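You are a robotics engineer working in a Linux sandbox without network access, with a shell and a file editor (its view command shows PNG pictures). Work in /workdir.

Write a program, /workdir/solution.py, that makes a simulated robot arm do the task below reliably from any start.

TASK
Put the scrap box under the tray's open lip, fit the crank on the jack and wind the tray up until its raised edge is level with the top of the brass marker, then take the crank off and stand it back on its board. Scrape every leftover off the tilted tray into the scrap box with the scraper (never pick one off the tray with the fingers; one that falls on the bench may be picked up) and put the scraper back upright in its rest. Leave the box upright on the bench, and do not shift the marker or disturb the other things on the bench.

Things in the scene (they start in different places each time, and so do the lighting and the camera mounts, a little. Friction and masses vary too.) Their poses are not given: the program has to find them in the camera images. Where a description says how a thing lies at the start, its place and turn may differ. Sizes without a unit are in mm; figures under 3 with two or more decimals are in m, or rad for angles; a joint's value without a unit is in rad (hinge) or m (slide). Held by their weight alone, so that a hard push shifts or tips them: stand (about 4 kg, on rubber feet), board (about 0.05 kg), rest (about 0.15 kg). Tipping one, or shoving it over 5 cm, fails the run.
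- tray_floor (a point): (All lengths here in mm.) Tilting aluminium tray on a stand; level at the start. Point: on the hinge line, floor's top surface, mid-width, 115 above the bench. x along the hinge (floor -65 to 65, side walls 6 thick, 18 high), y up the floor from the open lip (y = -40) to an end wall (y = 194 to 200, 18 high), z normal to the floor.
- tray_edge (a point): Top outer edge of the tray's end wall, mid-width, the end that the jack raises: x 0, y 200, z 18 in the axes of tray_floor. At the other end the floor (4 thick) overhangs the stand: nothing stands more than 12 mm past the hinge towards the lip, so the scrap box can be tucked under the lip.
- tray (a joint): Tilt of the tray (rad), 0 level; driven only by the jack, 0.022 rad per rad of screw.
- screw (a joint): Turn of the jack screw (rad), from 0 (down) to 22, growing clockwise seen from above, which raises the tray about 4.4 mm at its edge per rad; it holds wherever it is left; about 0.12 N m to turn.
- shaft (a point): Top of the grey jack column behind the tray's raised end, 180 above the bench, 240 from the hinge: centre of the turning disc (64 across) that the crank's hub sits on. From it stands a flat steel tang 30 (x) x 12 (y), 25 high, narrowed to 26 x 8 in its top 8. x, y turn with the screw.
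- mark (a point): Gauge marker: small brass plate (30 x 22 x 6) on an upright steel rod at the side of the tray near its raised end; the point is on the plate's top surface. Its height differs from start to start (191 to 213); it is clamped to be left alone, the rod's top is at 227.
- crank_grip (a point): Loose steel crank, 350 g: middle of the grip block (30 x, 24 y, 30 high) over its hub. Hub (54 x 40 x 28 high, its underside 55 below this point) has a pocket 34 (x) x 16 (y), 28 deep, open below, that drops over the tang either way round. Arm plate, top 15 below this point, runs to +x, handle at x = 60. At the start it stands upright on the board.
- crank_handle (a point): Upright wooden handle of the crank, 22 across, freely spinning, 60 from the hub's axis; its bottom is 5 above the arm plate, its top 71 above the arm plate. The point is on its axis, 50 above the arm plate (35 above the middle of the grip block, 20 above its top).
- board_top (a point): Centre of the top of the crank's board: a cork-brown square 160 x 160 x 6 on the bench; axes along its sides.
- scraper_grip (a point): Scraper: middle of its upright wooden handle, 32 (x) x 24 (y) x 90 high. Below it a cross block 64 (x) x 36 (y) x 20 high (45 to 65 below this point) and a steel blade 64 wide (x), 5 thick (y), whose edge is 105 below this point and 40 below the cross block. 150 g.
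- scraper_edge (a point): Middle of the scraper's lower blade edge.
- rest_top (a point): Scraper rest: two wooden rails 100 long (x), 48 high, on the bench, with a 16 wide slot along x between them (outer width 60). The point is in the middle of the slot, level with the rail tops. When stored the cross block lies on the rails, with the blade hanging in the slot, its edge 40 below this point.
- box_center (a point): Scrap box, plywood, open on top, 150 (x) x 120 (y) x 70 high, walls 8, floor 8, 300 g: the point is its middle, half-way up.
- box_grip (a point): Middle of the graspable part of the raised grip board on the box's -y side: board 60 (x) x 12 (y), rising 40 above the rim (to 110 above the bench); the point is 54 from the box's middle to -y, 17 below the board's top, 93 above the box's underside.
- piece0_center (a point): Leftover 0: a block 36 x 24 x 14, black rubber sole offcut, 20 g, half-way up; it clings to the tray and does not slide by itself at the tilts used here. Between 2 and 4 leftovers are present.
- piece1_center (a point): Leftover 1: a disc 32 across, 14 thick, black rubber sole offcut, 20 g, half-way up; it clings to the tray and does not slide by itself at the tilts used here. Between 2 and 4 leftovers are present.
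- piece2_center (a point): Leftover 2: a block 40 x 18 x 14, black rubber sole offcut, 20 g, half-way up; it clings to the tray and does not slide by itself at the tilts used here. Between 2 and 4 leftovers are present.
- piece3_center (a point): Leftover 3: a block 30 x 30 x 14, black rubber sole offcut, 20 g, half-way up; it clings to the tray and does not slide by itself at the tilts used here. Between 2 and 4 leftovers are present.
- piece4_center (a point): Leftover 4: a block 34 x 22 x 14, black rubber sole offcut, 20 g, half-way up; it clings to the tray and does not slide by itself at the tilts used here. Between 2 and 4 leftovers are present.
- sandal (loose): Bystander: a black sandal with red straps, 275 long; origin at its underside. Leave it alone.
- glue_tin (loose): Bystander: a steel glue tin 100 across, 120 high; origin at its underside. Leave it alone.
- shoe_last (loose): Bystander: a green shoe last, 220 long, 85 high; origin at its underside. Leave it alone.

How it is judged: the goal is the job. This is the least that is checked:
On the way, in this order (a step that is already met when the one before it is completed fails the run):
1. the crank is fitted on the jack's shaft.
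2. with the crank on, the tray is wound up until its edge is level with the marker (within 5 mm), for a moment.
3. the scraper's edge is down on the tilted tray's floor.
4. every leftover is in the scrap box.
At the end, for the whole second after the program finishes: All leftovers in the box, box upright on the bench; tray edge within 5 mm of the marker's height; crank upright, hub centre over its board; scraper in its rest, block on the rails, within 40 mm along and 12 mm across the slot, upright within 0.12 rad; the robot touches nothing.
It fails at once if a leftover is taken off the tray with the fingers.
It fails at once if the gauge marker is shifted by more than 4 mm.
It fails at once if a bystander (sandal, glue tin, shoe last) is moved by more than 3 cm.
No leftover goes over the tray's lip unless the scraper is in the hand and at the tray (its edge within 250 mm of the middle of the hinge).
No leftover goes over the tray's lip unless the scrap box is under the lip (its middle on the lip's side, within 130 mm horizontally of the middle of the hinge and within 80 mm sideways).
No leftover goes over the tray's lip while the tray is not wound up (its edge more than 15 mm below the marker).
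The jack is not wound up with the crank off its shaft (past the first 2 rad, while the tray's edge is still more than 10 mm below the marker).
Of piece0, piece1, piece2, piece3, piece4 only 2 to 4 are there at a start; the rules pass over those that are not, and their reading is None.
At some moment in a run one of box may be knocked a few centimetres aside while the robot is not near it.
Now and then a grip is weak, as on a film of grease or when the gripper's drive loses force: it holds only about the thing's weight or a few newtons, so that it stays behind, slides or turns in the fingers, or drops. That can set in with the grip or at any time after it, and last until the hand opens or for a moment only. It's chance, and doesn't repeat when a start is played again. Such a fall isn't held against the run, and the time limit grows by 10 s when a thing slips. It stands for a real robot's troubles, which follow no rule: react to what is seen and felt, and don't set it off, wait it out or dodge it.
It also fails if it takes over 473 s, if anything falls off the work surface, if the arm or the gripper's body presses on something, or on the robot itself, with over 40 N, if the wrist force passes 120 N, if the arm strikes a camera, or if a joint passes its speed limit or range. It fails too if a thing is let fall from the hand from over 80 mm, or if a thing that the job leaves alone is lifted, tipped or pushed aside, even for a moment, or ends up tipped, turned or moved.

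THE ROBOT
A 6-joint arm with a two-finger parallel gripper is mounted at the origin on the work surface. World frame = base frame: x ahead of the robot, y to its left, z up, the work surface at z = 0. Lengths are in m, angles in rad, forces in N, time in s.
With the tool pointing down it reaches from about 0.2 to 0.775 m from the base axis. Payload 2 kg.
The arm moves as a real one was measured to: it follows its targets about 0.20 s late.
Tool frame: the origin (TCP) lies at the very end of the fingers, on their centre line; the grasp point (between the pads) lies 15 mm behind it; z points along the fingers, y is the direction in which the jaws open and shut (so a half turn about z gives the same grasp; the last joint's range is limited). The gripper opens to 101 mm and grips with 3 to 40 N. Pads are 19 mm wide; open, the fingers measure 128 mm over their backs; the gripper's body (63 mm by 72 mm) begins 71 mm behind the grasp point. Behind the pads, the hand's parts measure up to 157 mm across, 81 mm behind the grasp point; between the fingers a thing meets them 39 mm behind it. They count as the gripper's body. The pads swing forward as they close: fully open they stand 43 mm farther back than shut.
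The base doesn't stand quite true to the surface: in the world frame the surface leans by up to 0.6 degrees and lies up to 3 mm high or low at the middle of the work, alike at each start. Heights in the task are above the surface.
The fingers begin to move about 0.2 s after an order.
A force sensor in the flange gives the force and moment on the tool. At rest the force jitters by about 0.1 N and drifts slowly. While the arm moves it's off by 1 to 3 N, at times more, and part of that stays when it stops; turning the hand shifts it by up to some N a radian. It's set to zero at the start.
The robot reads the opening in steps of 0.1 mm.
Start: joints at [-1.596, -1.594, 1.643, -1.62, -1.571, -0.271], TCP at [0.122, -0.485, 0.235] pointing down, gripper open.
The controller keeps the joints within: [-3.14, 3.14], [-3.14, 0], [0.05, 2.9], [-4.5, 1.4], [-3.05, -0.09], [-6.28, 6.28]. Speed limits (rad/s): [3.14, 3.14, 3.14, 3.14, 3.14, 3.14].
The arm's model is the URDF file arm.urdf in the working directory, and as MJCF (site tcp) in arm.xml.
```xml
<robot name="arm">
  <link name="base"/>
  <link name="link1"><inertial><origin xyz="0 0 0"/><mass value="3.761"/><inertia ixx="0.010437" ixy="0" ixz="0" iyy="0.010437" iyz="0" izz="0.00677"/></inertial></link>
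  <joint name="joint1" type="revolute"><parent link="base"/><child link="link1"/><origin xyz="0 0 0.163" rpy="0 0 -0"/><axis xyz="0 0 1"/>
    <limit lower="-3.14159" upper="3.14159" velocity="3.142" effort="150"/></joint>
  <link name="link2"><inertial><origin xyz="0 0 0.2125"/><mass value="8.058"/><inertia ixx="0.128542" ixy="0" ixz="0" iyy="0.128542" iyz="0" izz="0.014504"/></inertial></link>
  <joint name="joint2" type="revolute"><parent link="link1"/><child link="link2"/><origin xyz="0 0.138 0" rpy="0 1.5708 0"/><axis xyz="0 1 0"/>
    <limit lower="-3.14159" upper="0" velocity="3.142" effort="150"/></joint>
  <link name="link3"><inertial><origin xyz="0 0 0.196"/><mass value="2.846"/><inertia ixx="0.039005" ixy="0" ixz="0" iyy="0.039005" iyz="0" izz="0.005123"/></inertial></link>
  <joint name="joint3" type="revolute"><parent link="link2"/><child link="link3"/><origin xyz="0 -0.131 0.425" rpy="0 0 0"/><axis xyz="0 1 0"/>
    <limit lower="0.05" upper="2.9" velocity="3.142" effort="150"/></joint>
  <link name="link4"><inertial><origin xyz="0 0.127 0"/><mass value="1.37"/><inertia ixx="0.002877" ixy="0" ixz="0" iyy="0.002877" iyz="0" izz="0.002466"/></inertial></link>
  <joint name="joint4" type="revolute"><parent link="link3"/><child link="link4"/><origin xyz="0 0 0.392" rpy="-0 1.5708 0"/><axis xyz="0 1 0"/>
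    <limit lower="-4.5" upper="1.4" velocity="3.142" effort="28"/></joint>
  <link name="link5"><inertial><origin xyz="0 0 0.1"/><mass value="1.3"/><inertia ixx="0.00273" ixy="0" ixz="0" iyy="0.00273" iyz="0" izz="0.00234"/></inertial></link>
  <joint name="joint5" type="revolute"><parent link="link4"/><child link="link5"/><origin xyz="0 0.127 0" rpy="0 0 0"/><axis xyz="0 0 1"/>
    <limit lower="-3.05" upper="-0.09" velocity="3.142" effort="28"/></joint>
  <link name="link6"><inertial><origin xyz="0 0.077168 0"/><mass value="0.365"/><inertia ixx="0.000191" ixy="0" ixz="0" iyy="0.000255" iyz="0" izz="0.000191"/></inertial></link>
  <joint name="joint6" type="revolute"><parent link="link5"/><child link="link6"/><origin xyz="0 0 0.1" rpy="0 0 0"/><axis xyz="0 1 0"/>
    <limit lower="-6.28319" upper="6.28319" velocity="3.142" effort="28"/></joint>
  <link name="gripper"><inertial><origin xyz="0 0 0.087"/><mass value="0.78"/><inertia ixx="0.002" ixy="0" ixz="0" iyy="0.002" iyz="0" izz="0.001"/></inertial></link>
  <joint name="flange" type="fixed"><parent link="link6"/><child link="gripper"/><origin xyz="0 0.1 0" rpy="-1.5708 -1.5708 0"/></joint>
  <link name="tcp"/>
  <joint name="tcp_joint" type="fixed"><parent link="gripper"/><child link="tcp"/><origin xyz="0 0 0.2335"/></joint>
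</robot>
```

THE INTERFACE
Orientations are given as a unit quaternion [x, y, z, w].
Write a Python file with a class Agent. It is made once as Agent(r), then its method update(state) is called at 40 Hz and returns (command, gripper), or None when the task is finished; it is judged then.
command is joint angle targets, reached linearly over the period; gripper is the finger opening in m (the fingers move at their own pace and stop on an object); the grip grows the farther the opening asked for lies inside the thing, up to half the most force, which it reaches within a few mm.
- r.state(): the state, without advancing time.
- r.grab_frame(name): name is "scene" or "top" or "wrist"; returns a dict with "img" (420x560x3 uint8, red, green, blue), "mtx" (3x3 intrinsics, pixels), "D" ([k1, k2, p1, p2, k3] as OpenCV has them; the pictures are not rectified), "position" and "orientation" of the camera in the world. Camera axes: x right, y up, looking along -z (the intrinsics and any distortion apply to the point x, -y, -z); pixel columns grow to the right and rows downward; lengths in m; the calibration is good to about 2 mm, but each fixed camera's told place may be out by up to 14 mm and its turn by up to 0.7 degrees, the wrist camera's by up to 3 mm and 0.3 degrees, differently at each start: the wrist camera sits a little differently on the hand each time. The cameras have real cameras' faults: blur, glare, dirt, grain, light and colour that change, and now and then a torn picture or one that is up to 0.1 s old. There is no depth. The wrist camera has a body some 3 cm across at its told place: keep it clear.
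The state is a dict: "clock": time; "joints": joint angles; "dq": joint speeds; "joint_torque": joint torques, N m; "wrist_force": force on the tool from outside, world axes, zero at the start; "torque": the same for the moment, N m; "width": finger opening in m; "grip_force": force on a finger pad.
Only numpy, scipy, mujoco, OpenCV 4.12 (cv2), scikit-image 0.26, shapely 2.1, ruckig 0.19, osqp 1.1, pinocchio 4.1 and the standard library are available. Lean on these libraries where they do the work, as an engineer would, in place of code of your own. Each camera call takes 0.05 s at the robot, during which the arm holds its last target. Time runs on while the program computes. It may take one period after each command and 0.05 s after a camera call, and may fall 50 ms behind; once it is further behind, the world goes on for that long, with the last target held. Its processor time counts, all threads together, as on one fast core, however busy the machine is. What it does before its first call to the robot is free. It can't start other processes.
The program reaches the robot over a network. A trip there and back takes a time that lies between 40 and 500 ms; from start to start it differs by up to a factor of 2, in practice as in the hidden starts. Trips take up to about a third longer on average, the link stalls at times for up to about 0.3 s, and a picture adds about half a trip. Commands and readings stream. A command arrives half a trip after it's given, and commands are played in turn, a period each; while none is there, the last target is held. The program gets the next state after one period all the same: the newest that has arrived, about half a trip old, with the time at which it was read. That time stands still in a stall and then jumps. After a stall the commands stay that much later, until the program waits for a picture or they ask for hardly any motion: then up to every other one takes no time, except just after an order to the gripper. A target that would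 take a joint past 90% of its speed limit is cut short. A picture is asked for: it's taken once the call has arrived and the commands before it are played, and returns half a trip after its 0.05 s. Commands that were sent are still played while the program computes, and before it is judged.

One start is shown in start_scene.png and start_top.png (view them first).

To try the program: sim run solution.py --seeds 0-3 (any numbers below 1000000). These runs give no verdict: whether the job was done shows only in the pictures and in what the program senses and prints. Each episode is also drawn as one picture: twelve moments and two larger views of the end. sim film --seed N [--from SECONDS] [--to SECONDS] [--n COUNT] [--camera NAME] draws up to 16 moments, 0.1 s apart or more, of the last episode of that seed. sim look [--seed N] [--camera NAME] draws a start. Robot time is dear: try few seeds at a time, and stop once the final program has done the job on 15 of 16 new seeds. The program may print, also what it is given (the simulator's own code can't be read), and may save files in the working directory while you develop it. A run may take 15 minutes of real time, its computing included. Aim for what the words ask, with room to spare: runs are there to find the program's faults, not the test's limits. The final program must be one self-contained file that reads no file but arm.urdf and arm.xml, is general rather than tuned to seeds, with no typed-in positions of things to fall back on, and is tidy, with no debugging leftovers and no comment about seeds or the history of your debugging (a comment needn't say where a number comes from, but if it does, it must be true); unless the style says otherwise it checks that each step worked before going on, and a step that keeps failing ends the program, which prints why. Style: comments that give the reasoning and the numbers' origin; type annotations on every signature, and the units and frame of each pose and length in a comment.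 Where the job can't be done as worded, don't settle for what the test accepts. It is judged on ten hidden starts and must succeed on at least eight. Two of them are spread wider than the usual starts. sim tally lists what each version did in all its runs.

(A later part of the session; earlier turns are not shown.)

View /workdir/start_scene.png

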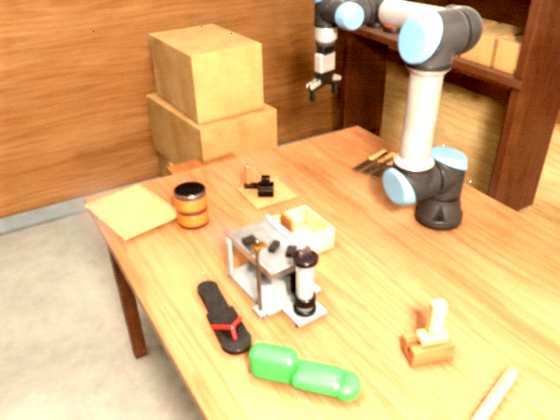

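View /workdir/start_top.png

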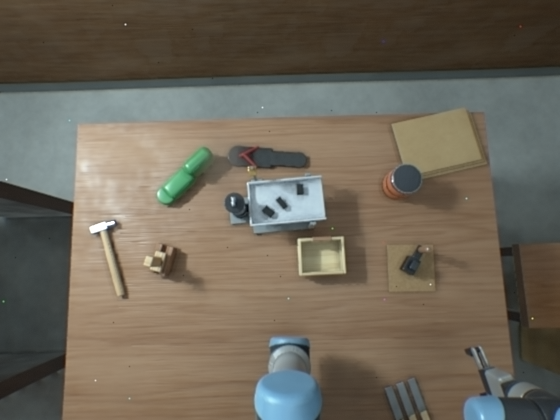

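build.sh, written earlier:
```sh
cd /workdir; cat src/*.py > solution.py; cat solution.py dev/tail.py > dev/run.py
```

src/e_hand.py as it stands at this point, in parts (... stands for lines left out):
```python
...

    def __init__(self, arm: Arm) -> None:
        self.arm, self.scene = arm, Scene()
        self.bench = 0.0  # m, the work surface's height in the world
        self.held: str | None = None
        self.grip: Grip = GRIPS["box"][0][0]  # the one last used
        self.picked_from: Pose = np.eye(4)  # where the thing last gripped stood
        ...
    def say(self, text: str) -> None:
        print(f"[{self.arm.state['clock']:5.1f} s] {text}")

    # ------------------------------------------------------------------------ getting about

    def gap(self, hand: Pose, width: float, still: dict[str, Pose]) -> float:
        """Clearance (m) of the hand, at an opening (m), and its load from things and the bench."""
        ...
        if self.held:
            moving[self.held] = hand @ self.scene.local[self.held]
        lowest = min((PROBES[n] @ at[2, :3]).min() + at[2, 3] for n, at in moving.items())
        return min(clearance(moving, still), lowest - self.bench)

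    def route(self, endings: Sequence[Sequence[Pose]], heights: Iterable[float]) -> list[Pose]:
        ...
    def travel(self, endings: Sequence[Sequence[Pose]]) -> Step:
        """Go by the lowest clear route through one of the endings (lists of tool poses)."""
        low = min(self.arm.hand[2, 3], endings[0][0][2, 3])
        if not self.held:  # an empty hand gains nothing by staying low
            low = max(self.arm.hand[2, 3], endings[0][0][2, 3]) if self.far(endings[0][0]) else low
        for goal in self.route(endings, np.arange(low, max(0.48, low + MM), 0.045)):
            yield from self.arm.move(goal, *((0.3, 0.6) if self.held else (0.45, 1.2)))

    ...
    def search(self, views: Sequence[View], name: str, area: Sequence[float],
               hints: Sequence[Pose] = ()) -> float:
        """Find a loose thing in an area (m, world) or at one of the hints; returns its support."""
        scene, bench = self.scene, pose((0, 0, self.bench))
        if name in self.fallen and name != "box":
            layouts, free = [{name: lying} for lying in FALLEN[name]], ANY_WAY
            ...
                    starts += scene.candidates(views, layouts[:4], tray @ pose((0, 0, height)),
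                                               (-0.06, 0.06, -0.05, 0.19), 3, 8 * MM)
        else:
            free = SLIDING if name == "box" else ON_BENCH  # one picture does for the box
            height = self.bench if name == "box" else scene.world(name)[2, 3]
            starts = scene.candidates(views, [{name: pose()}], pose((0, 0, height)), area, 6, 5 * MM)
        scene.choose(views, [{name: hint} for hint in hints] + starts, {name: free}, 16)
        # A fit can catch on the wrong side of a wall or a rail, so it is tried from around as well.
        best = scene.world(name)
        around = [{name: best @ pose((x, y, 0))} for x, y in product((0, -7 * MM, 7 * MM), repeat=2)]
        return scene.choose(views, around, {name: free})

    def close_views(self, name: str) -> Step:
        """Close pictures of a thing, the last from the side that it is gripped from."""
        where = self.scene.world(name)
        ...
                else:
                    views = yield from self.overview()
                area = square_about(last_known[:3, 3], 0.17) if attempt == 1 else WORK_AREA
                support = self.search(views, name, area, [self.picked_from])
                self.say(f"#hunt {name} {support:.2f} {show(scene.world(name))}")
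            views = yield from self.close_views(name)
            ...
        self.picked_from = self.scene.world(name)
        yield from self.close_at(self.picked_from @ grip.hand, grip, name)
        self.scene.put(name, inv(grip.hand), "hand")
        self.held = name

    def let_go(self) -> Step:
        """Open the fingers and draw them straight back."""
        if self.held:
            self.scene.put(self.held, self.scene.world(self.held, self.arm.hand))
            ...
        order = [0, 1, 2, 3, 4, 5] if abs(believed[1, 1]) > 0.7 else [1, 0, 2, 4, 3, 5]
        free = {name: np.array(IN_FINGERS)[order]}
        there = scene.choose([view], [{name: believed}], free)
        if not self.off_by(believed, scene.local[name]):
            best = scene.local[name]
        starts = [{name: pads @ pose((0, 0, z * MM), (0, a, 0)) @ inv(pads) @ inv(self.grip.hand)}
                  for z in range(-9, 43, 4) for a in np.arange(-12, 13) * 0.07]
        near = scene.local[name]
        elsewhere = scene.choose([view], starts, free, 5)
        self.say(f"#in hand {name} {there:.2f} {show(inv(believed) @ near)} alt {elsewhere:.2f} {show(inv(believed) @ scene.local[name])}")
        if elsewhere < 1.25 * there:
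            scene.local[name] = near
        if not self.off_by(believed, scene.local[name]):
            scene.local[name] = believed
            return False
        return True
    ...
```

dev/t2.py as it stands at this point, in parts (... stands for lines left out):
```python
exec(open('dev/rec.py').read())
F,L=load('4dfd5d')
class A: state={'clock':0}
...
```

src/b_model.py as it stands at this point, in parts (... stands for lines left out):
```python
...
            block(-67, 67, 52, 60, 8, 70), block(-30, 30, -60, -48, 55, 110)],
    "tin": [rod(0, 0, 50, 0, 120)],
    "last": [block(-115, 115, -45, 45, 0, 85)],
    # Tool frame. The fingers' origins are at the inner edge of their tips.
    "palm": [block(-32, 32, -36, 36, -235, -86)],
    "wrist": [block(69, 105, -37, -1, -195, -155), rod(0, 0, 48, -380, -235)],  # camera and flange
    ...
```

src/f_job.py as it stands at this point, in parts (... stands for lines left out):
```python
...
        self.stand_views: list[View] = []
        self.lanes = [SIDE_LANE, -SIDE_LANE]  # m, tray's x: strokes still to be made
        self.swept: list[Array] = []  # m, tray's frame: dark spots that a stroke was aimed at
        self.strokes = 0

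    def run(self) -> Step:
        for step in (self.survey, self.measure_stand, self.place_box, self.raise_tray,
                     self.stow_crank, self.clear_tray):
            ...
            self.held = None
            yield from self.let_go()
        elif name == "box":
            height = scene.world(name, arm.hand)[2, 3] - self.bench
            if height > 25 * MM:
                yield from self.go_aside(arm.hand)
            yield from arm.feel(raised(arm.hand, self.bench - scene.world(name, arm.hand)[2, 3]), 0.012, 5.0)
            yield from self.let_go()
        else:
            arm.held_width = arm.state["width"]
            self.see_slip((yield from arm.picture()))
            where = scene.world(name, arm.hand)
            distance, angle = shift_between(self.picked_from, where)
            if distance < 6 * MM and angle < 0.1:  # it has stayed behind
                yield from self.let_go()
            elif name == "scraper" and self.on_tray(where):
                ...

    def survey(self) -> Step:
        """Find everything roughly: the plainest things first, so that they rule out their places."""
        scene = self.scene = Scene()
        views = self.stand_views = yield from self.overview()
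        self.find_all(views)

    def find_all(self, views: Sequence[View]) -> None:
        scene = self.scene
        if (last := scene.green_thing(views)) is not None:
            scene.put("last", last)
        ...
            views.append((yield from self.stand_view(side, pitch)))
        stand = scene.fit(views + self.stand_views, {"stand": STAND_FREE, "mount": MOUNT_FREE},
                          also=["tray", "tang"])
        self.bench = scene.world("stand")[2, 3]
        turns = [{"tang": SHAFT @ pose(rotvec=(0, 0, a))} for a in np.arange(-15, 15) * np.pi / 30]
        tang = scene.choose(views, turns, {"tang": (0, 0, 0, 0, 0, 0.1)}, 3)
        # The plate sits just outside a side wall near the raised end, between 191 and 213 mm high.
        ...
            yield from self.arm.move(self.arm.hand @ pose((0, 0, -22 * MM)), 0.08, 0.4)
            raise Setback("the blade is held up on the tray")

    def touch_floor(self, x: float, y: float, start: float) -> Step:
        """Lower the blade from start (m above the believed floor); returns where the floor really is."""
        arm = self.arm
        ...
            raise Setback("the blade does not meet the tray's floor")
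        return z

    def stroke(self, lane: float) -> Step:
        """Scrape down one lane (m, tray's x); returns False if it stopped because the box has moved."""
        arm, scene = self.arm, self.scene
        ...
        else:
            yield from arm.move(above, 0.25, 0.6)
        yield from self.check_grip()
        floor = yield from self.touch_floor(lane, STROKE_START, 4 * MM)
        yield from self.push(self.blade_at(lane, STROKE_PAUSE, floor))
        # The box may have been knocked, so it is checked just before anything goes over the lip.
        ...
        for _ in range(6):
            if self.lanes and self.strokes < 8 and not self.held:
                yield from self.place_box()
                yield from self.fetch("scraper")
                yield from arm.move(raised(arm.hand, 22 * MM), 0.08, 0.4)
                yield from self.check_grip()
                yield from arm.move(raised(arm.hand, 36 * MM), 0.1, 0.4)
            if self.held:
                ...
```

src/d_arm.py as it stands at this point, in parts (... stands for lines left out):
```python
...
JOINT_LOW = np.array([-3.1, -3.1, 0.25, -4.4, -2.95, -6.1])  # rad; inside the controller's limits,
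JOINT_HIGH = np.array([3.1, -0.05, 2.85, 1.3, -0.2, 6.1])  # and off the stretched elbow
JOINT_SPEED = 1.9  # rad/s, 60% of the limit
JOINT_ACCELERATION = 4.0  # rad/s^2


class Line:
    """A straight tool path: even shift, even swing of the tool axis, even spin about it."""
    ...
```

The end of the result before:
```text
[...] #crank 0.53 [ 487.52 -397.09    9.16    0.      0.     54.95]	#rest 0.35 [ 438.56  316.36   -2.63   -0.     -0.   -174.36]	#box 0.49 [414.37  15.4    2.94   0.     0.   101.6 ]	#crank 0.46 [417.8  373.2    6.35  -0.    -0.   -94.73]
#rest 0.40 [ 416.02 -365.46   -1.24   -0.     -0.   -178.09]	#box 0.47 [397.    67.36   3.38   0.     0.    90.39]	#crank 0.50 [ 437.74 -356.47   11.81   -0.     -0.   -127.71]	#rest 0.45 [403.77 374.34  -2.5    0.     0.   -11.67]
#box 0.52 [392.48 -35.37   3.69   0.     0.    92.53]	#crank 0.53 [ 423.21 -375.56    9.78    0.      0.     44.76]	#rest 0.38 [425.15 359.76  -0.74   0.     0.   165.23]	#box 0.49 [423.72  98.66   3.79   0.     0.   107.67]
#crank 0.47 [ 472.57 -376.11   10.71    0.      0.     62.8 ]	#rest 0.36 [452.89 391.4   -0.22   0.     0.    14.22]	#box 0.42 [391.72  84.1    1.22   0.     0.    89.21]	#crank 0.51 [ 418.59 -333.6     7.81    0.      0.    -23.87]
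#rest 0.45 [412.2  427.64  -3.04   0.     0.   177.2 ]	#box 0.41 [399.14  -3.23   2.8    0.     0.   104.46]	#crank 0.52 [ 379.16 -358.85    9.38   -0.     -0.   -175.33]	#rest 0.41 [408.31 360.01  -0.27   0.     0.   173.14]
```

```bash
cd /workdir; python - <<'E'
p='src/e_hand.py';s=open(p).read()
s=s.replace('''        best = scene.world(name)
        around = [{name: best @ pose((x, y, 0))} for x, y in product((0, -7 * MM, 7 * MM), repeat=2)]
''','''        # The box looks much the same turned round.
        best, steps, turns = scene.world(name), (0, -7 * MM, 7 * MM), (0, np.pi) if name == "box" else (0,)
        around = [{name: best @ pose((x, y, 0), (0, 0, a))} for x, y, a in product(steps, steps, turns)]
''')
s=s.replace('''        if not self.off_by(believed, scene.local[name]):
            best = scene.local[name]
''','').replace("for z in range(-9, 43, 4) for a in np.arange(-12, 13) * 0.07]","for z in range(-10, 41, 5) for a in np.arange(-9, 10) * 0.09]")
open(p,'w').write(s)
E
sh dev/build.sh; python dev/t2.py | tail -2; time sim run dev/run.py --seeds 2-3
```

```text
0.42402586832021005 0.6087973117828369
[  0.0 s] #box off [ 8.4   0.37 -0.29  0.25 -0.07 -0.22]
seed 2: ran (26.27 s, 10.82 s of it while the program computed)
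  peaks (forces smoothed over 0.04 s; joint_speed as a share of its limit): {'wrist_N': 1.59, 'joint_speed': 0.59}
  printed:
    REC dev/rec/c3f2eb.pkl
    [ 10.9 s] #stand 0.54 [596.6, -89.2, -2.2, 0.0, 0.0, -6.8]
    [ 10.9 s] #box 0.51 [393.6, 108.2, 2.2, 0.0, 0.0, 87.8]
    [ 10.9 s] #tin 0.50 [675.6, -369.3, -2.7, -0.0, -0.0, -138.1]
    [ 10.9 s] #crank 0.53 [486.3, -407.1, 7.2, 0.0, 0.0, 63.8]
    [ 10.9 s] #rest 0.45 [502.0, 390.9, -1.1, 0.0, 0.0, 177.7]
    [ 10.9 s] survey: done
    [ 10.9 s] setback: no place from which to look at [0.649 0.096 0.188]
    [ 21.6 s] setback: no place from which to look at [0.649 0.096 0.188]
    [ 22.6 s] setback: no place from which to look at [0.649 0.096 0.188]
    [ 23.5 s] setback: no place from which to look at [0.649 0.096 0.188]
    [ 24.4 s] setback: no place from which to look at [0.649 0.096 0.188]
    [ 24.4 s] stopped: 'measure stand' went wrong five times
seed 3: ran (244.91 s, 22.49 s of it while the program computed)
  peaks (forces smoothed over 0.04 s; joint_speed as a share of its limit): {'wrist_N': 28.48, 'joint_speed': 0.6}
  printed:
    REC dev/rec/a52330.pkl
    [ 10.4 s] #stand 0.52 [601.9, -83.2, -0.5, 0.0, 0.0, 2.0]
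    [ 10.4 s] #box 0.41 [405.7, -26.4, 3.0, 0.0, 0.0, 92.1]
    [ 10.4 s] #tin 0.49 [690.0, -368.6, -0.4, 0.0, 0.0, -72.0]
    [ 10.4 s] #crank 0.47 [487.1, 343.6, 7.1, 0.0, 0.0, 58.0]
    [ 10.4 s] #rest 0.42 [460.9, -335.7, -2.0, 0.0, 0.0, 177.4]
    [ 10.4 s] survey: done
    [ 30.1 s] #stand 0.56 [598.9, -83.8, 0.9, -0.4, 0.3, 1.4] mount [-1.2, -0.0, -0.7, 0.0, 0.2, 0.4] tang 0.47 [0.0, 240.0, 180.0, 0.0, 0.0, -2.1] marker 0.58 [86.4, 174.5, 193.4, 0.0, 0.0, 0.0]
    [ 30.1 s] the marker is 193.4 mm high
    [ 30.1 s] measure stand: done
    [ 33.9 s] #located box 0.44 [395.8, -24.8, 0.9, 0.0, 0.0, 92.2] moved [2.0, 9.8, -2.1, 0.0, 0.0, 0.1]
    [ 33.9 s] #box off [-201.6, 141.9, -0.8, 0.1, -0.6, 90.9]
    [ 44.5 s] #set down True at -1.3
    [ 47.9 s] #located box 0.42 [553.6, -165.2, 0.9, 0.0, 0.0, -0.7] moved [-47.1, -2.3, 0.5, 0.4, -0.3, -2.1]
    [ 47.9 s] #box off [-47.3, -2.3, -0.9, 0.4, -0.3, -2.1]
    [ 56.1 s] #set down True at -0.5
    [ 59.6 s] #located box 0.49 [601.1, -161.1, 0.9, 0.0, 0.0, 1.4] moved [0.4, 0.8, -0.0, 0.4, -0.4, 0.1]
    [ 59.6 s] #box off [0.3, 0.7, -0.6, 0.4, -0.4, 0.1]
    [ 59.6 s] place box: done
    [ 67.9 s] #located crank 0.58 [488.2, 346.3, 5.8, 0.0, 0.0, 57.7] moved [2.9, 0.5, -1.4, 0.0, 0.0, -0.3]
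    [ 73.2 s] #in hand crank 0.57 [-0.7, 0.1, -0.5, 0.0, 0.5, 0.0] alt 0.57 [-0.7, 0.1, -0.6, 0.0, 0.5, 0.0]
    [ 78.7 s] #in hand crank 0.55 [-0.4, 0.2, 2.5, -0.2, 0.6, 0.0] alt 0.55 [-0.4, 0.2, 2.6, -0.2, 0.6, 0.0]
    [ 87.3 s] #set down True at 0.9
    [ 90.7 s] #crank on shaft 0.49 [-0.5, 0.4, 0.7, -0.0, 0.0, -2.3]
    [115.7 s] #tray 0.46
    [115.7 s] the tray's edge is -0.3 mm below the marker
    [115.7 s] #crank on shaft 0.46 [-0.0, -0.0, 1.3, -0.0, 0.0, -98.1]
    [115.7 s] raise tray: done
    [121.5 s] #located crank 0.50 [595.1, 157.7, 179.9, -0.6, -0.1, -97.1] moved [-0.3, 0.8, -0.5, 0.0, 0.0, -0.4]
    [128.2 s] #in hand crank 0.56 [-0.1, 0.2, 1.8, -0.2, 0.4, 0.0] alt 0.56 [-0.1, 0.2, 1.9, -0.2, 0.4, 0.0]
    [134.2 s] #in hand crank 0.42 [-0.7, -0.1, 0.9, -0.0, 0.9, -0.0] alt 0.43 [-0.7, -0.1, 1.1, -0.0, 0.9, -0.1]
    [137.9 s] #set down True at 0.9
    [144.9 s] #located crank 0.55 [487.5, 346.6, 3.9, 0.0, 0.0, -76.9] moved [-0.5, -0.4, -2.7, -0.0, 0.0, 0.5]
    [144.9 s] stow crank: done
    [148.9 s] #located box 0.46 [602.4, -160.6, 0.9, 0.0, 0.0, 1.0] moved [1.3, 0.4, 0.0, 0.0, 0.0, -0.4]
    [148.9 s] #box off [1.6, 1.2, -0.6, 0.4, -0.3, -0.4]
    [155.2 s] #located scraper 0.46 [462.1, -335.4, 4.4, 0.0, 0.0, 178.7] moved [1.4, -0.6, -1.6, 0.0, 0.0, 1.1]
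    [155.2 s] #rest 0.32 [2.6, -2.1, -1.8, 0.0, 0.0, -0.8]
    [155.2 s] #scraper in rest [-3.8, 1.6, 0.2, 0.0, 0.0, 2.0]
    [160.6 s] #in hand scraper 0.44 [2.1, -0.4, -9.9, 0.1, 1.0, 0.0] alt 0.50 [-1.3, -0.4, -21.1, 0.1, 1.7, 0.0]
    [161.9 s] #in hand scraper 0.47 [2.5, -0.4, -15.1, 0.2, 1.9, 0.0] alt 0.52 [-1.3, -0.4, -21.3, 0.1, 1.7, 0.0]
    [161.9 s] setback: the scraper has slipped in the fingers
    [164.1 s] #in hand scraper 0.54 [0.5, -0.2, -3.8, 0.1, 0.6, 0.0] alt 0.51 [-3.6, 0.0, -6.1, -0.0, -0.2, -0.0]
    [165.9 s] setback: the grip was lost: the opening changed to 21 mm
    [166.8 s] the scraper has left the fingers
    [171.0 s] #located box 0.46 [602.4, -160.5, 0.9, 0.0, 0.0, 1.0] moved [0.0, 0.1, 0.0, 0.0, 0.0, 0.0]
    [171.0 s] #box off [1.6, 1.2, -0.6, 0.4, -0.3, -0.3]
    [178.2 s] #hunt scraper 0.48 [463.4, -333.6, 6.0, -0.7, -1.0, 179.3]
    [189.9 s] #located scraper 0.50 [461.7, -335.8, 5.5, 1.1, 0.5, 176.9] moved [1.7, 2.2, -0.5, 1.0, -1.1, -2.5]
    [189.9 s] #rest 0.41 [0.0, 1.1, 4.6, 0.4, -0.7, 0.7]
    [189.9 s] #scraper in rest [-3.4, 1.0, -3.3, -0.0, -0.0, -0.5]
    [196.3 s] #in hand scraper 0.49 [-1.6, 0.1, -0.3, -0.1, -0.1, -0.0] alt 0.50 [0.4, 0.1, 3.7, -0.1, -1.0, -0.0]
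    [203.7 s] #in hand scraper 0.52 [-2.2, 0.2, -2.3, -0.1, -0.3, 0.0] alt 0.50 [-28.3, 0.2, -37.0, -0.0, 14.1, 0.0]
    [209.4 s] #floor True -3.8
    [215.1 s] #in hand scraper 0.38 [-1.4, 0.3, -1.6, -0.1, -0.8, 0.0] alt 0.38 [1.2, 0.2, 9.6, -0.1, -0.3, 0.0]
    [215.1 s] #box 0.29
    [215.1 s] #box off [0.8, 18.7, -0.4, -0.5, -0.7, 179.2]
    [216.7 s] #in hand scraper 0.37 [-1.3, 0.3, -2.3, -0.1, -1.0, 0.0] alt 0.38 [1.3, 0.2, 9.3, -0.1, -0.5, 0.0]
    [216.7 s] #box 0.30
    [216.7 s] #box off [0.8, 18.9, -0.4, -0.5, -0.7, 179.3]
    [218.9 s] #in hand scraper 0.47 [-1.8, 0.3, -4.0, -0.1, -1.1, 0.0] alt 0.46 [-27.3, 0.2, -36.0, -0.1, 13.6, 0.0]
    [219.8 s] the box has been knocked out of place
    [226.2 s] #in hand scraper 0.51 [-0.7, 0.1, 5.2, -0.1, 0.4, -0.0] alt 0.51 [0.9, 0.1, 6.9, -0.1, -0.8, 0.0]
    [234.0 s] #set down True at 1.9
    [238.3 s] #located box 0.40 [600.8, -145.1, 0.9, -0.0, -0.0, -178.6] moved [0.4, 2.1, 0.0, 0.0, 0.0, 0.7]
    [238.3 s] #box off [0.4, 16.8, -0.5, -0.5, -0.7, 180.0]
    [238.3 s] setback: the box lies where the fingers cannot get at it
    [240.8 s] #located box 0.41 [600.7, -145.4, 0.9, -0.0, -0.0, -178.7] moved [0.1, 0.4, 0.0, 0.0, 0.0, -0.0]
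    [240.8 s] #box off [0.3, 16.4, -0.5, -0.5, -0.7, 180.0]
    [240.8 s] setback: the box lies where the fingers cannot get at it
    [243.1 s] #located box 0.41 [600.7, -145.4, 0.9, -0.0, -0.0, -178.5] moved [-0.0, -0.1, 0.0, 0.0, 0.0, 0.2]
    [243.1 s] #box off [0.3, 16.5, -0.5, 0.6, 0.7, -179.8]
    [243.1 s] setback: the box lies where the fingers cannot get at it
    [243.1 s] stopped: 'clear tray' went wrong five times
seed 2 drawn, picture: /workdir/pics/film_19_2.png
seed 3 drawn, picture: /workdir/pics/film_19_3.png
2 run

real	6m53.205s
user	0m0.050s
sys	0m0.000s
```

```bash
cd /workdir; python dev/rec.py a52330 160 241 b; python dev/rec.py a52330 plot 190 236;cat > dev/t2.py <<'E'
exec(open('dev/rec.py').read())
F,L=load('c3f2eb');sc=scene_of(F[-1]['after']);print({n:show(sc.world(n)) for n in sc.local})
class R:
    def state(s):return {'joints':L[-1,15:21],'clock':0}
a=Arm(R());j=Job(a);j.scene=sc;a.lens=inv(F[-1]['hand'])@F[-1]['view'].camera;print(a.joints,show(a.hand))
g=a.aimed([0.649,0.096,0.188],.29,yaw_of(sc.world('stand'))+np.pi/2,.3);print(show(g),j.gap(g,OPEN,sc.standing()),a.reaches(g),a.line(a.hand,g,a.joints).spin)
E
python dev/t2.py
```

View /workdir/dev/m.png

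View /workdir/dev/p.png

```text
{'mount': array([0., 0., 0., 0., 0., 0.]), 'last': array([670.89, 397.96,   0.  ,   0.  ,   0.  , -54.19]), 'tray': array([596.6 , -89.17, 112.82,   0.  ,   0.  ,  -6.81]), 'base': array([596.6 , -89.17,  -2.18,   0.  ,   0.  ,  -6.81]), 'stand': array([596.6 , -89.17,  -2.18,   0.  ,   0.  ,  -6.81]), 'box': array([393.55, 108.19,   2.16,   0.  ,   0.  ,  87.78]), 'tin': array([ 675.59, -369.35,   -2.74,   -0.  ,   -0.  , -138.06]), 'crank': array([ 486.3 , -407.06,    7.22,    0.  ,    0.  ,   63.76]), 'scraper': array([501.15, 390.17,   6.9 ,   0.  ,   0.  , 177.41]), 'rest': array([501.99, 390.92,  -1.1 ,   0.  ,   0.  , 177.75]), 'tang': array([625.04, 149.14, 177.82,   0.  ,   0.  ,  -6.81])}
[ 0.33 -1.14  0.56 -0.85 -1.52  3.46] [ 480.01  319.98  420.      0.   -171.41   -0.  ]
[671.14 118.56 293.34 125.3  111.23 -18.94] 0.03 True 1.7120975437074952
```

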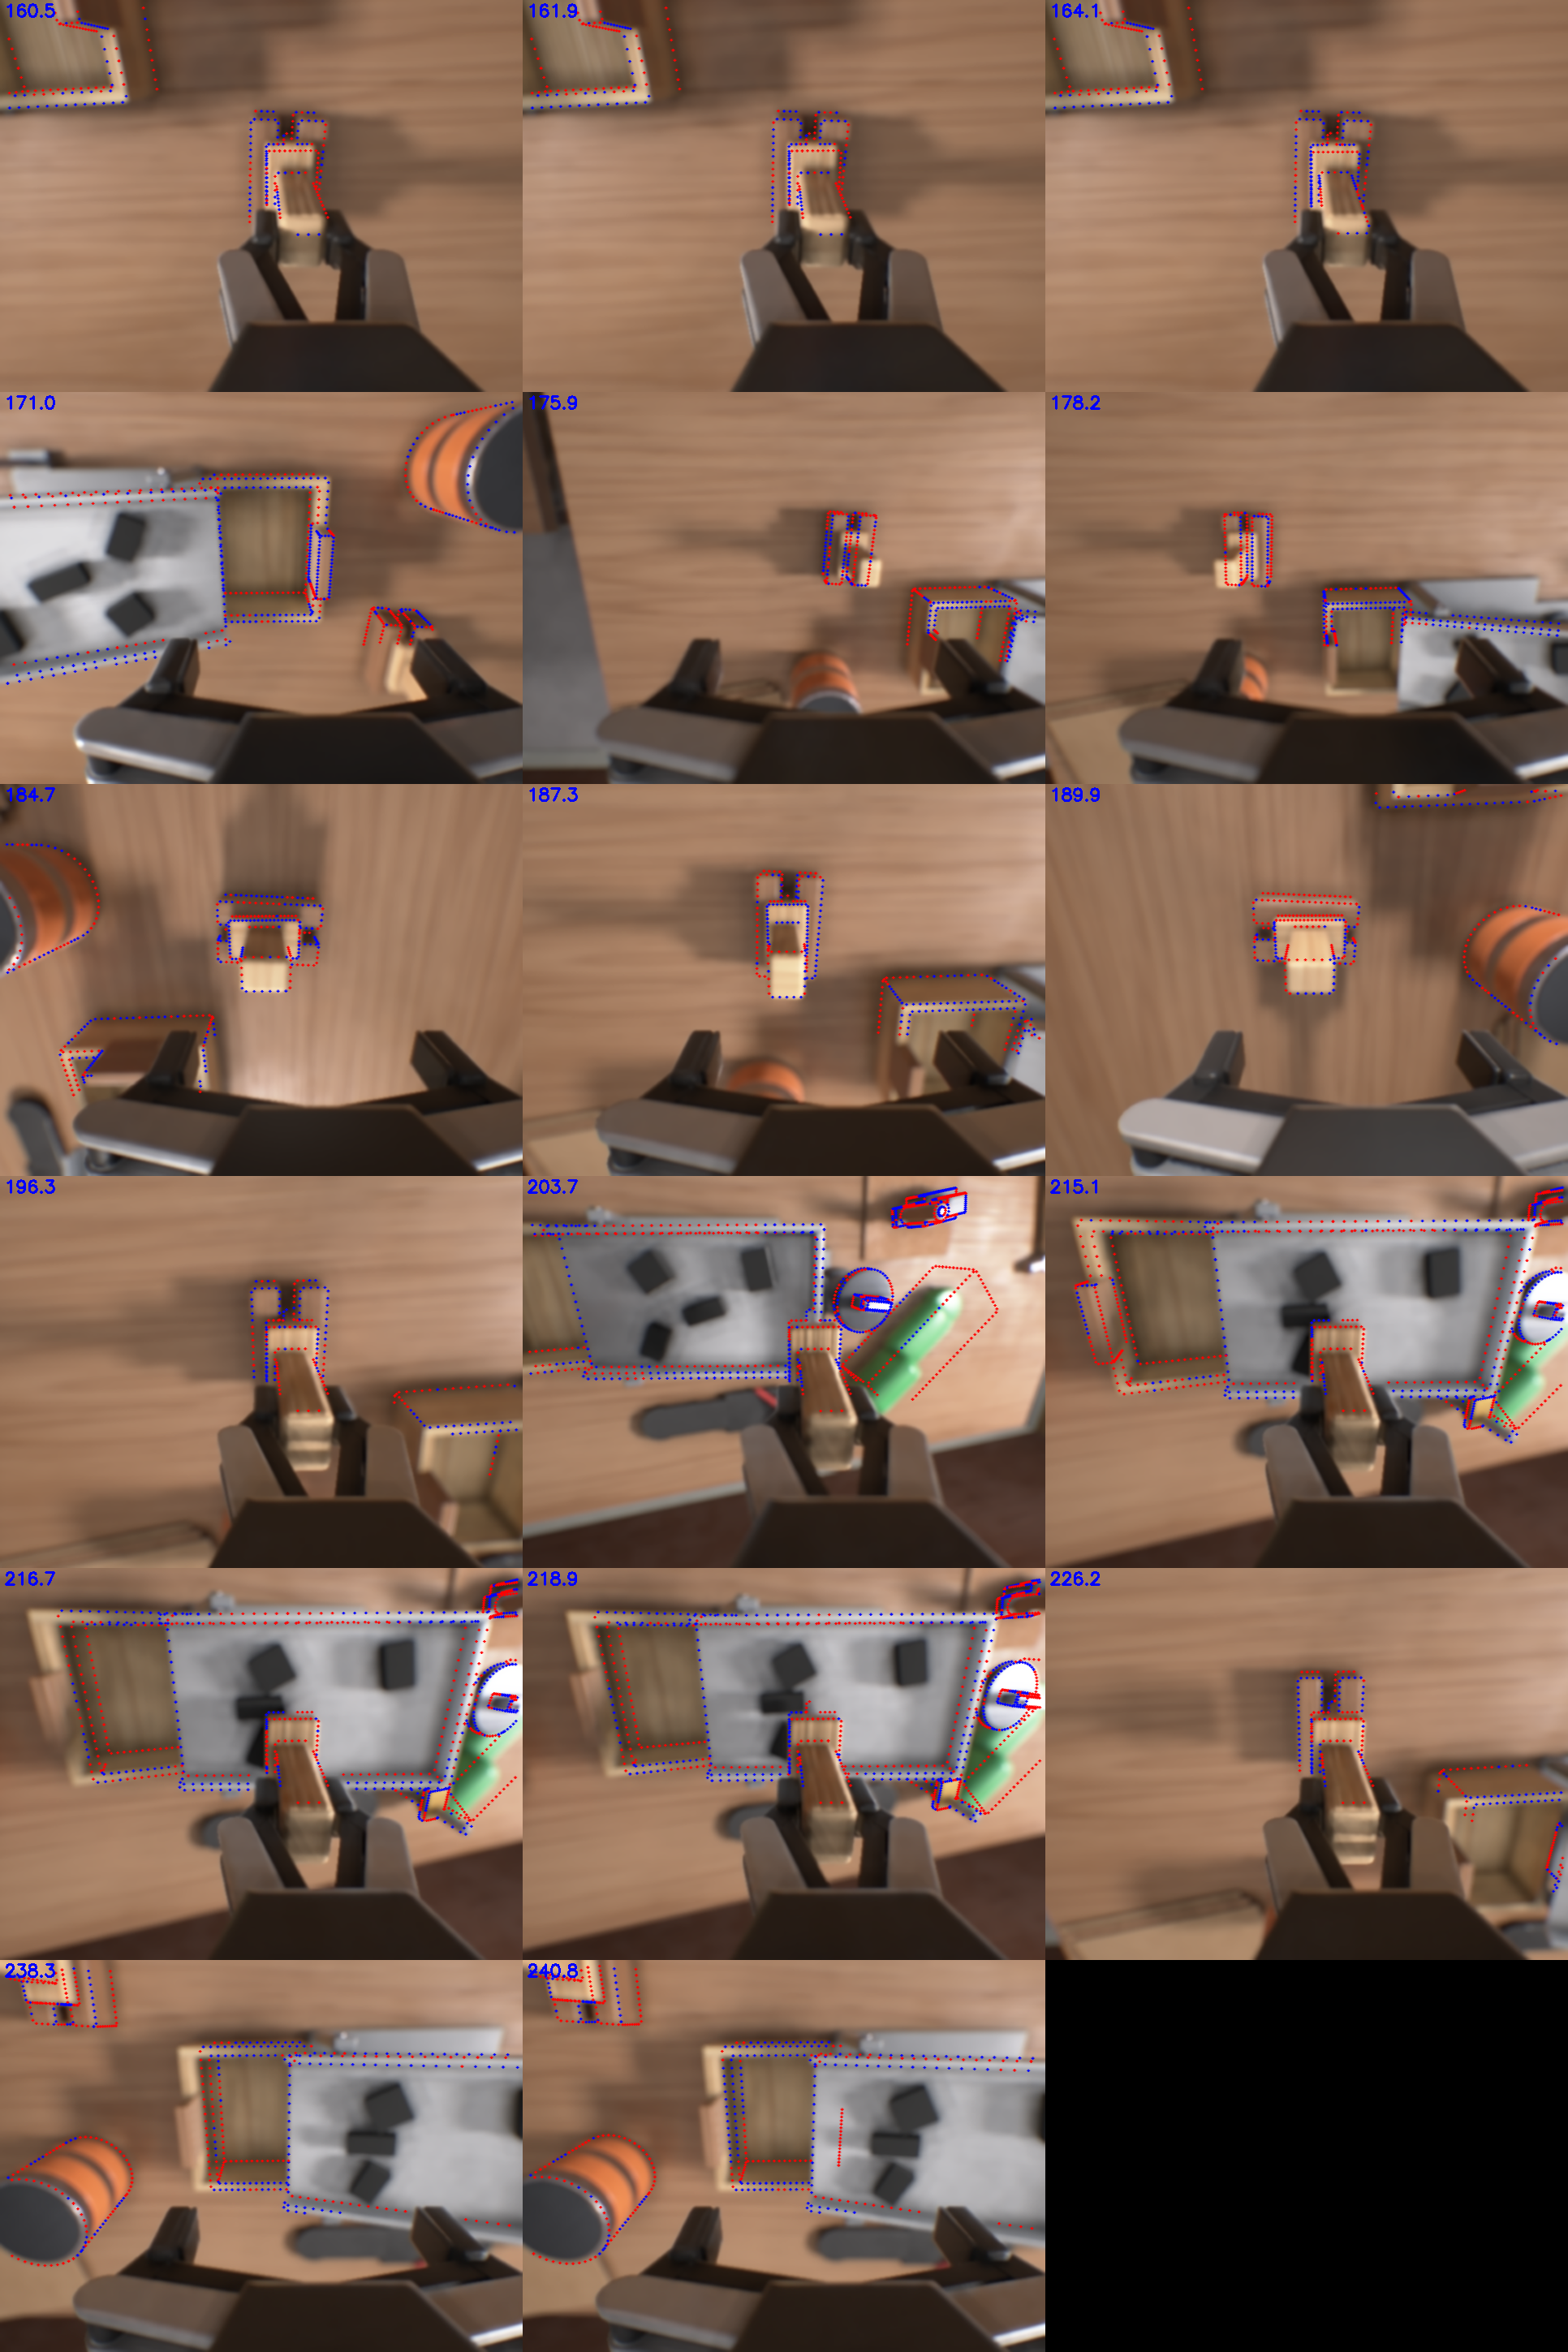

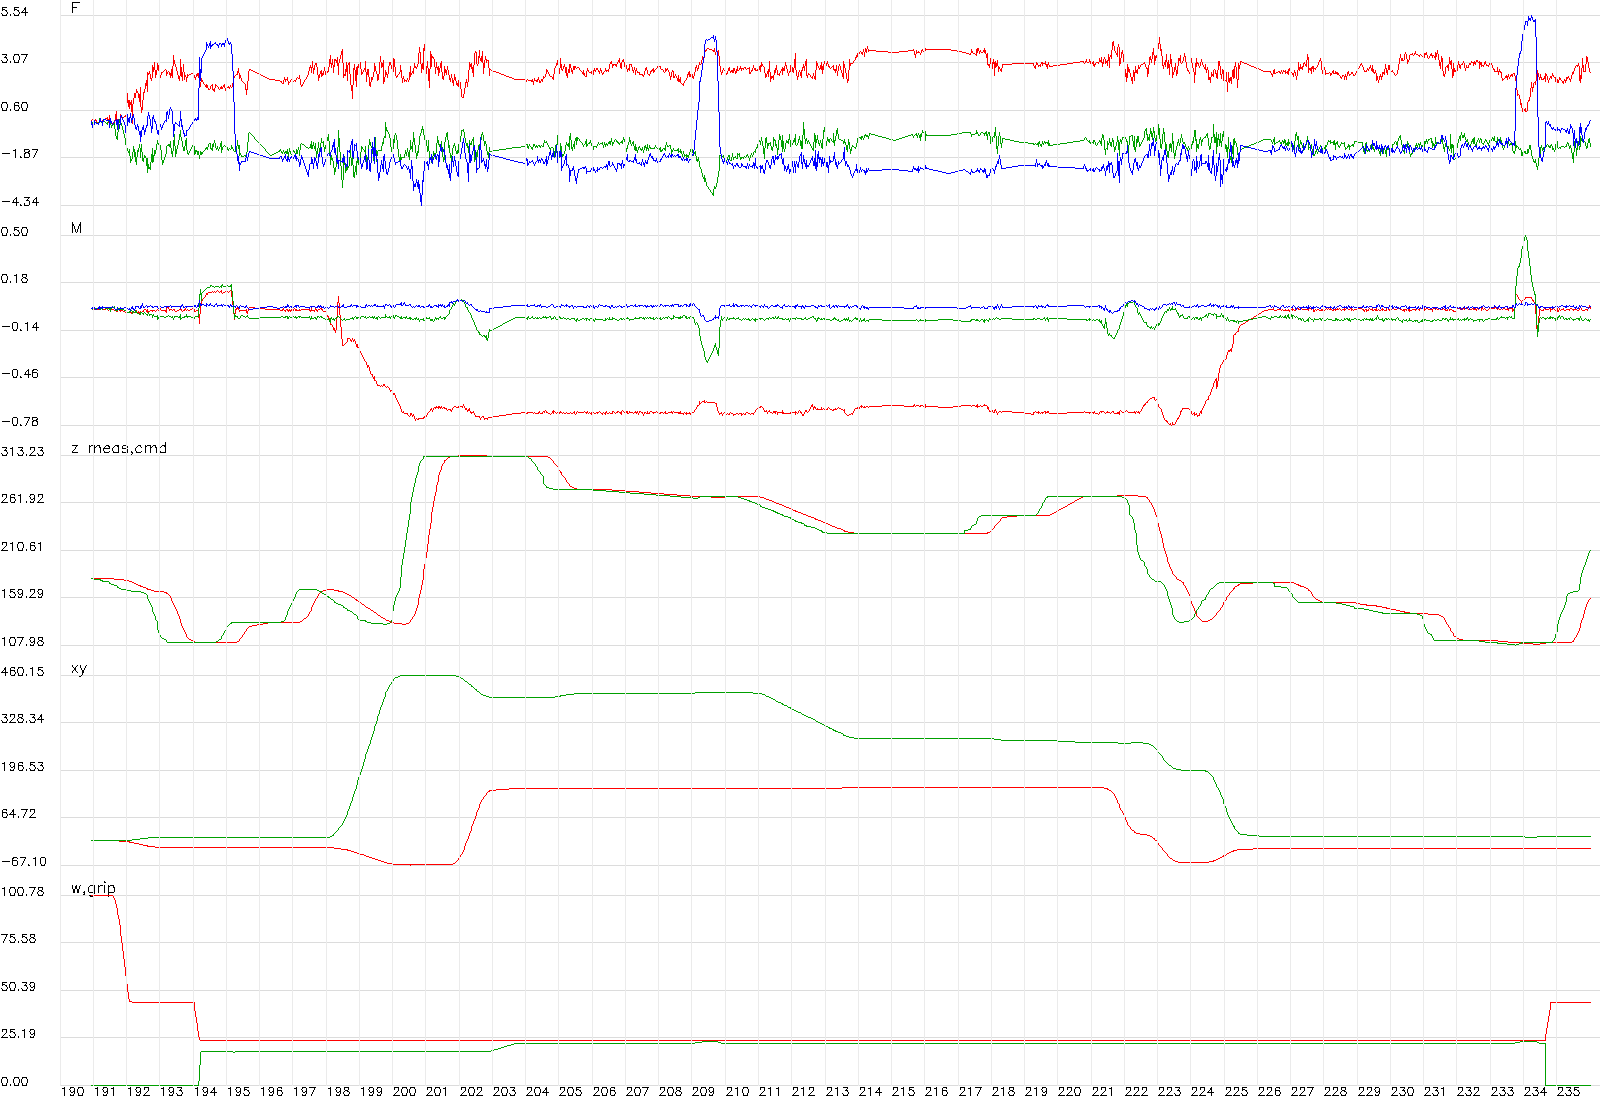

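```bash
cd /workdir; python - <<'E'
p='src/b_model.py';s=open(p).read()
a=s.index('    # Tool frame. The fingers');b=s.index('}\n',a)
s=s[:a]+'''    # Tool frame; the fingers' origins are at the inner edge of their tips. "palm" is what hides
    # things from the camera; "wrist" is the whole body, the camera and the flange, for clearances.
    "palm": [block(-19, 19, -32, 32, -235, -98)],
    "wrist": [block(-32, 32, -36, 36, -235, -86), block(69, 105, -37, -1, -195, -155),
              rod(0, 0, 48, -380, -235)],
    "left": [block(-11, 11, 0, 14, -30, 0), block(-11, 11, 0, 20, -48, -30), block(-17, 17, 1, 28, -90, -48)],
    "right": [block(-11, 11, -14, 0, -30, 0), block(-11, 11, -20, 0, -48, -30),
              block(-17, 17, -28, -1, -90, -48)],
'''+s[b:]
open(p,'w').write(s)

p='src/e_hand.py';s=open(p).read()
s=s.replace('''        self.bench = 0.0  # m, the work surface's height in the world
''','''        self.gripped: set[str] = set()  # things that have been in the hand
''')
s=s.replace('''    # ------------------------------------------------------------------------ getting about
''','''    def bench_under(self, point: Sequence[float]) -> Pose:
        """The bench's plane under a point (m, world). The stand, which is measured best, gives it."""
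        stand = self.scene.world("stand")
        x, y = np.array(point[:2]) - stand[:2, 3]
        return pose((0, 0, stand[2, 3] - (stand[0, 2] * x + stand[1, 2] * y) / stand[2, 2]))

    def bench_height(self, point: Sequence[float]) -> float:
        """The bench's height (m, world) under a point. The stand, measured best, gives its plane."""
        stand = self.scene.world("stand")
        return float(stand[2, 3] - stand[:2, 2] @ (np.array(point[:2]) - stand[:2, 3]))

    # ------------------------------------------------------------------------ getting about
''')
a=s.index("    def bench_under");b=s.index("    def bench_height");s=s[:a]+s[b:]
s=s.replace("lowest - self.bench)","lowest - self.bench_height(hand[:3, 3]))")
s=s.replace('''        if not self.held:  # an empty hand gains nothing by staying low
            low = max(self.arm.hand[2, 3], endings[0][0][2, 3]) if self.far(endings[0][0]) else low
''','''        if not self.held and np.linalg.norm(endings[0][0][:2, 3] - self.arm.hand[:2, 3]) > 0.1:
            low = max(low, 0.18)  # an empty hand crosses above all that lies on the bench
''')
a=s.index("    def far(");b=s.index("    def go(");s=s[:a]+s[b:]
s=s.replace("scene, bench = self.scene, pose((0, 0, self.bench))","scene = self.scene\n        bench = pose((0, 0, self.bench_height((np.mean(area[:2]), np.mean(area[2:])))))")
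a=s.index("            free = SLIDING if");b=s.index("    def close_views")
s=s[:a]+'''            # Only the crank stands at more than one height; a known height steadies the others' fits.
            free = ON_BENCH if name == "crank" else SLIDING
            height = hints[0][2, 3] if name == "crank" else bench[2, 3] + (name == "scraper") * 8 * MM
            hints = [pose((*h[:2, 3], height), (0, 0, yaw_of(h))) for h in hints]
            starts = scene.candidates(views, [{name: pose()}], pose((0, 0, height)), area, 6, 5 * MM)
        # The box looks much the same turned round, the more so under the lip; no knock turns it so far.
        turns = (0, np.pi) if name == "box" and name not in self.gripped else (0,)
        if name == "box" and name in self.gripped:
            starts = [s for s in starts if shift_between(s[name], hints[0])[1] < np.pi / 2]
        scene.choose(views, [{name: hint} for hint in hints] + starts, {name: free}, 16)
        # A fit can catch on the wrong side of a wall or a rail, so it is tried from around as well.
        best, steps = scene.world(name), (0, -7 * MM, 7 * MM)
        around = [{name: best @ pose((x, y, 0), (0, 0, a))} for x, y, a in product(steps, steps, turns)]
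        return scene.choose(views, around, {name: free})

'''+s[b:]
s=s.replace("support = self.search(views, name, area, [self.picked_from])","support = self.search(views, name, area, [last_known, self.picked_from])")
s=s.replace('''        self.held = name

''','''        self.held = name
        self.gripped.add(name)

''')
s=s.replace("elsewhere < 1.25 * there","elsewhere < 1.1 * there")
open(p,'w').write(s)

p='src/f_job.py';s=open(p).read()
s=s.replace('''        self.bench = scene.world("stand")[2, 3]
''','')
s=s.replace('''            height = scene.world(name, arm.hand)[2, 3] - self.bench
            if height > 25 * MM:
                yield from self.go_aside(arm.hand)
            yield from arm.feel(raised(arm.hand, self.bench - scene.world(name, arm.hand)[2, 3]), 0.012, 5.0)
''','''            if scene.world(name, arm.hand)[2, 3] > 25 * MM:
                yield from self.go_aside(arm.hand)
            where = scene.world(name, arm.hand)[:3, 3]
            yield from arm.feel(raised(arm.hand, self.bench_height(where) - where[2]), 0.012, 5.0)
''')
s=s.replace("distance < 6 * MM and angle < 0.1:","distance < 10 * MM and angle < 0.12:")
a=s.index("    def touch_floor");b=s.index("    def stroke")
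s=s[:a]+'''    def touch_floor(self, x: float, y: float) -> Step:
        """Set the blade lightly on the floor at x, y (m, tray's frame).

        The contact also tells how far the blade stands out of the fingers, which is then known to
        about 1 mm rather than 4, so later contacts start nearer and go slower.
        """
        arm, scene = self.arm, self.scene
        start, speed = (2 * MM, 0.002) if self.blade_felt else (5 * MM, 0.003)
        yield from arm.move(self.blade_at(x, y, start), 0.06, 0.4)
        if not (yield from arm.feel(self.blade_at(x, y, -7 * MM), speed, 2.0, rest_on=True)):
            raise Setback("the blade does not meet the tray's floor")
        z = apply(inv(scene.world("tray")), scene.world("scraper", arm.hand)[:3, 3])[2]
        self.say(f"#floor {z / MM:.1f}")
        scene.local["scraper"] = scene.local["scraper"] @ pose((0, 0, -z))
        self.blade_felt = True

'''+s[b:]
s=s.replace("floor = yield from self.touch_floor(lane, STROKE_START, 4 * MM)","yield from self.touch_floor(lane, STROKE_START)").replace(", floor))",", 0))")
s=s.replace("        self.strokes = 0\n","        self.strokes = 0\n        self.blade_felt = False  # whether the floor has been touched with this grip\n")
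s=s.replace('''                yield from self.fetch("scraper")
''','''                yield from self.fetch("scraper")
                self.blade_felt = False
''')
open(p,'w').write(s)

p='src/d_arm.py';s=open(p).read()
a=s.index("    def feel");b=s.index("    def open")
s=s[:a]+'''    def feel(self, goal: Pose, speed: float, limit: float, rest_on: bool = False) -> Step:
        """Go straight towards a tool pose until the force changes by limit (N); returns whether it did.

        The news comes up to a second late, so the arm then goes back to where the force was read.
        A light tool slides in the fingers meanwhile; to rest it on what it met, the arm backs off
        only as far as the force still calls for. The sensor's offset is taken anew each time.
        """
        rest = yield from self.force()
        path = Line(self.hand, goal)
        for share in [*self.shares(path, speed, 0.3), *[1.0] * 40]:
            yield from self.tick(path(share))
            if np.linalg.norm(self.state["wrist_force"] - rest) > limit:
                back = self.measured()[:3, 3] - self.hand[:3, 3]
                if rest_on:
                    yield from self.wait(0.5)
                    pressing = np.linalg.norm((yield from self.force()) - rest)
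                    back = -path.shift / path.length * max(0.0, pressing - limit) / STIFFNESS
                yield from self.move(pose(back) @ self.hand, 0.05)
                return True
            if share == 1.0 and self.arrived():
                break
        return False

'''+s[b:]
s=s.replace("JOINT_ACCELERATION = 4.0  # rad/s^2\n","JOINT_ACCELERATION = 4.0  # rad/s^2\nSTIFFNESS = 12 / MM  # N/m along the tool, measured by setting things down\n")
open(p,'w').write(s)
E
sh dev/build.sh; cat > dev/t2.py <<'E'
exec(open('dev/rec.py').read())
F,L=load('a52330')
class A: state={'clock':0}
j=Job(A());j.gripped={'box'}
for i,f in enumerate(F):
    A.state['clock']=f['t']
    if any(abs(f['t']-t)<.3 for t in (47.9,59.6,148.9,171,215.1,216.7,218.9,238.3)):
        j.scene=scene_of(f);b=j.scene.world('stand')@BOX_PLACE;print(j.search([f['view']],'box',square_about(b[:3,3],.07),[b]));j.box_is_placed(1)
    for n in('crank','scraper'):
      if f['parent'].get(n)=='hand':
        j.scene=scene_of(f);j.held=n;j.grip=min(GRIPS[n][0],key=lambda g:shift_between(inv(g.hand),j.scene.local[n])[1]);j.scene.local[n]=inv(j.grip.hand);j.see_slip(f['view'])
    if abs(f['t']-155.2)<.3 or abs(f['t']-189.9)<.3:
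        j.scene=scene_of(f);j.held=None;V=[F[i-1]['view'],f['view']];b=j.scene.world('scraper');print(j.search(V,'scraper',square_about(b[:3,3],.03),[b]),show(j.scene.world('scraper')))
        b=j.scene.world('rest');print(j.search(V,'rest',square_about(b[:3,3],.03),[b]),show(j.scene.world('rest')))
    if f['t']>200 and f['t']<220 or f['t']>238: j.scene=scene_of(f);j.leftovers([f['view']])
E
python dev/t2.py
```

```text
0.41929589358880526
[ 47.9 s] #box off [-47.27  -2.21  -0.31   0.43  -0.34  -2.09]
0.4935508590552166
[ 59.6 s] #box off [ 0.24  0.77  0.01  0.43 -0.35  0.11]
[ 73.2 s] #in hand crank 0.58 [-0.65  0.06 -0.9   0.05  0.47  0.  ] alt 0.58 [-0.65  0.06 -0.9   0.05  0.47  0.  ]
[ 78.7 s] #in hand crank 0.53 [-0.41  0.1   0.19 -0.14  0.34  0.03] alt 0.53 [-0.41  0.1   0.19 -0.14  0.34  0.03]
[128.2 s] #in hand crank 0.50 [ 0.03  0.15 -1.44 -0.12  0.04 -0.03] alt 0.50 [ 0.03  0.14 -1.5  -0.12  0.04 -0.03]
[134.2 s] #in hand crank 0.42 [-0.4  -0.43 -2.18  0.05  0.36 -0.09] alt 0.42 [-0.4  -0.41 -2.21  0.05  0.35 -0.09]
0.4640505746543507
[148.9 s] #box off [ 1.69  1.22  0.02  0.43 -0.35 -0.29]
0.40259940427745144 [ 462.59 -336.08   11.6     0.      0.    179.66]
0.30482790129708565 [ 459.72 -334.91    3.61    0.      0.    177.66]
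[160.5 s] #in hand scraper 0.40 [ 1.71 -0.41 -6.68  0.13  0.55  0.02] alt 0.50 [  0.71  -0.32 -22.19   0.13   0.12   0.01]
[161.9 s] #in hand scraper 0.41 [ 1.65 -0.43 -6.38  0.15  0.54  0.02] alt 0.45 [  0.83  -0.24 -23.26   0.15   0.32   0.01]
[164.1 s] #in hand scraper 0.41 [ 1.55 -0.44 -6.15  0.15  0.54  0.02] alt 0.46 [  1.    -0.24 -23.42   0.16   0.3    0.01]
0.46253213898811396
[171.0 s] #box off [ 1.72  1.32  0.02  0.43 -0.35 -0.26]
0.4552058983780724 [ 462.1  -335.47   11.58    0.      0.    176.41]
0.3533168198522318 [ 458.97 -335.19    3.61    0.      0.    176.21]
[196.3 s] #in hand scraper 0.53 [-1.64  0.11 -1.89 -0.13 -0.44 -0.  ] alt 0.53 [-1.64  0.12 -1.72 -0.13 -0.38 -0.  ]
[203.7 s] #in hand scraper 0.54 [-2.13  0.25 -1.72 -0.08 -0.23  0.03] alt 0.50 [-28.35   0.19 -36.22  -0.05  14.31   0.03]
[203.7 s] #spots [[-30.0, 42.0], [-32.0, 142.0], [5.0, 87.0], [36.0, 37.0]] max 0.72
0.2782348589648524
[215.1 s] #box off [ 0.82 16.29  0.13  0.43 -0.35 -0.76]
[215.1 s] #in hand scraper 0.42 [-1.3   0.3  -0.61 -0.09 -0.7   0.01] alt 0.42 [-1.15  0.29 -0.55 -0.09 -0.79  0.01]
[215.1 s] #spots [[-32.0, 141.0], [-18.0, 36.0], [43.0, 29.0]] max 0.65
0.2772930450707618
[216.7 s] #box off [ 0.87 16.31  0.13  0.43 -0.35 -0.77]
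[216.7 s] #in hand scraper 0.41 [-1.14  0.3  -0.87 -0.08 -0.84  0.01] alt 0.42 [-1.09  0.29 -0.55 -0.09 -0.82  0.01]
[216.7 s] #spots [[-32.0, 141.0], [-18.0, 36.0], [43.0, 29.0]] max 0.65
0.27429800212100386
[218.9 s] #box off [ 0.52  4.18  0.03  0.43 -0.35 -0.66]
[218.9 s] #in hand scraper 0.47 [-1.67  0.29 -2.91 -0.05 -0.95  0.02] alt 0.46 [-27.23   0.17 -36.15  -0.05  13.53   0.01]
[218.9 s] #spots [[-32.0, 141.0], [-17.0, 36.0], [40.0, 29.0]] max 0.72
[226.2 s] #in hand scraper 0.53 [-1.22  0.1  -1.27 -0.09 -0.86  0.  ] alt 0.53 [-1.2   0.1  -1.33 -0.08 -0.86  0.  ]
0.41889071684816004
[238.3 s] #box off [ 0.39  1.35  0.01  0.43 -0.35 -0.06]
[238.3 s] #spots [[1.0, 36.0]] max 0.63
[240.8 s] #spots [[2.0, 36.0]] max 0.63
[243.1 s] #spots [[2.0, 36.0]] max 0.63
```

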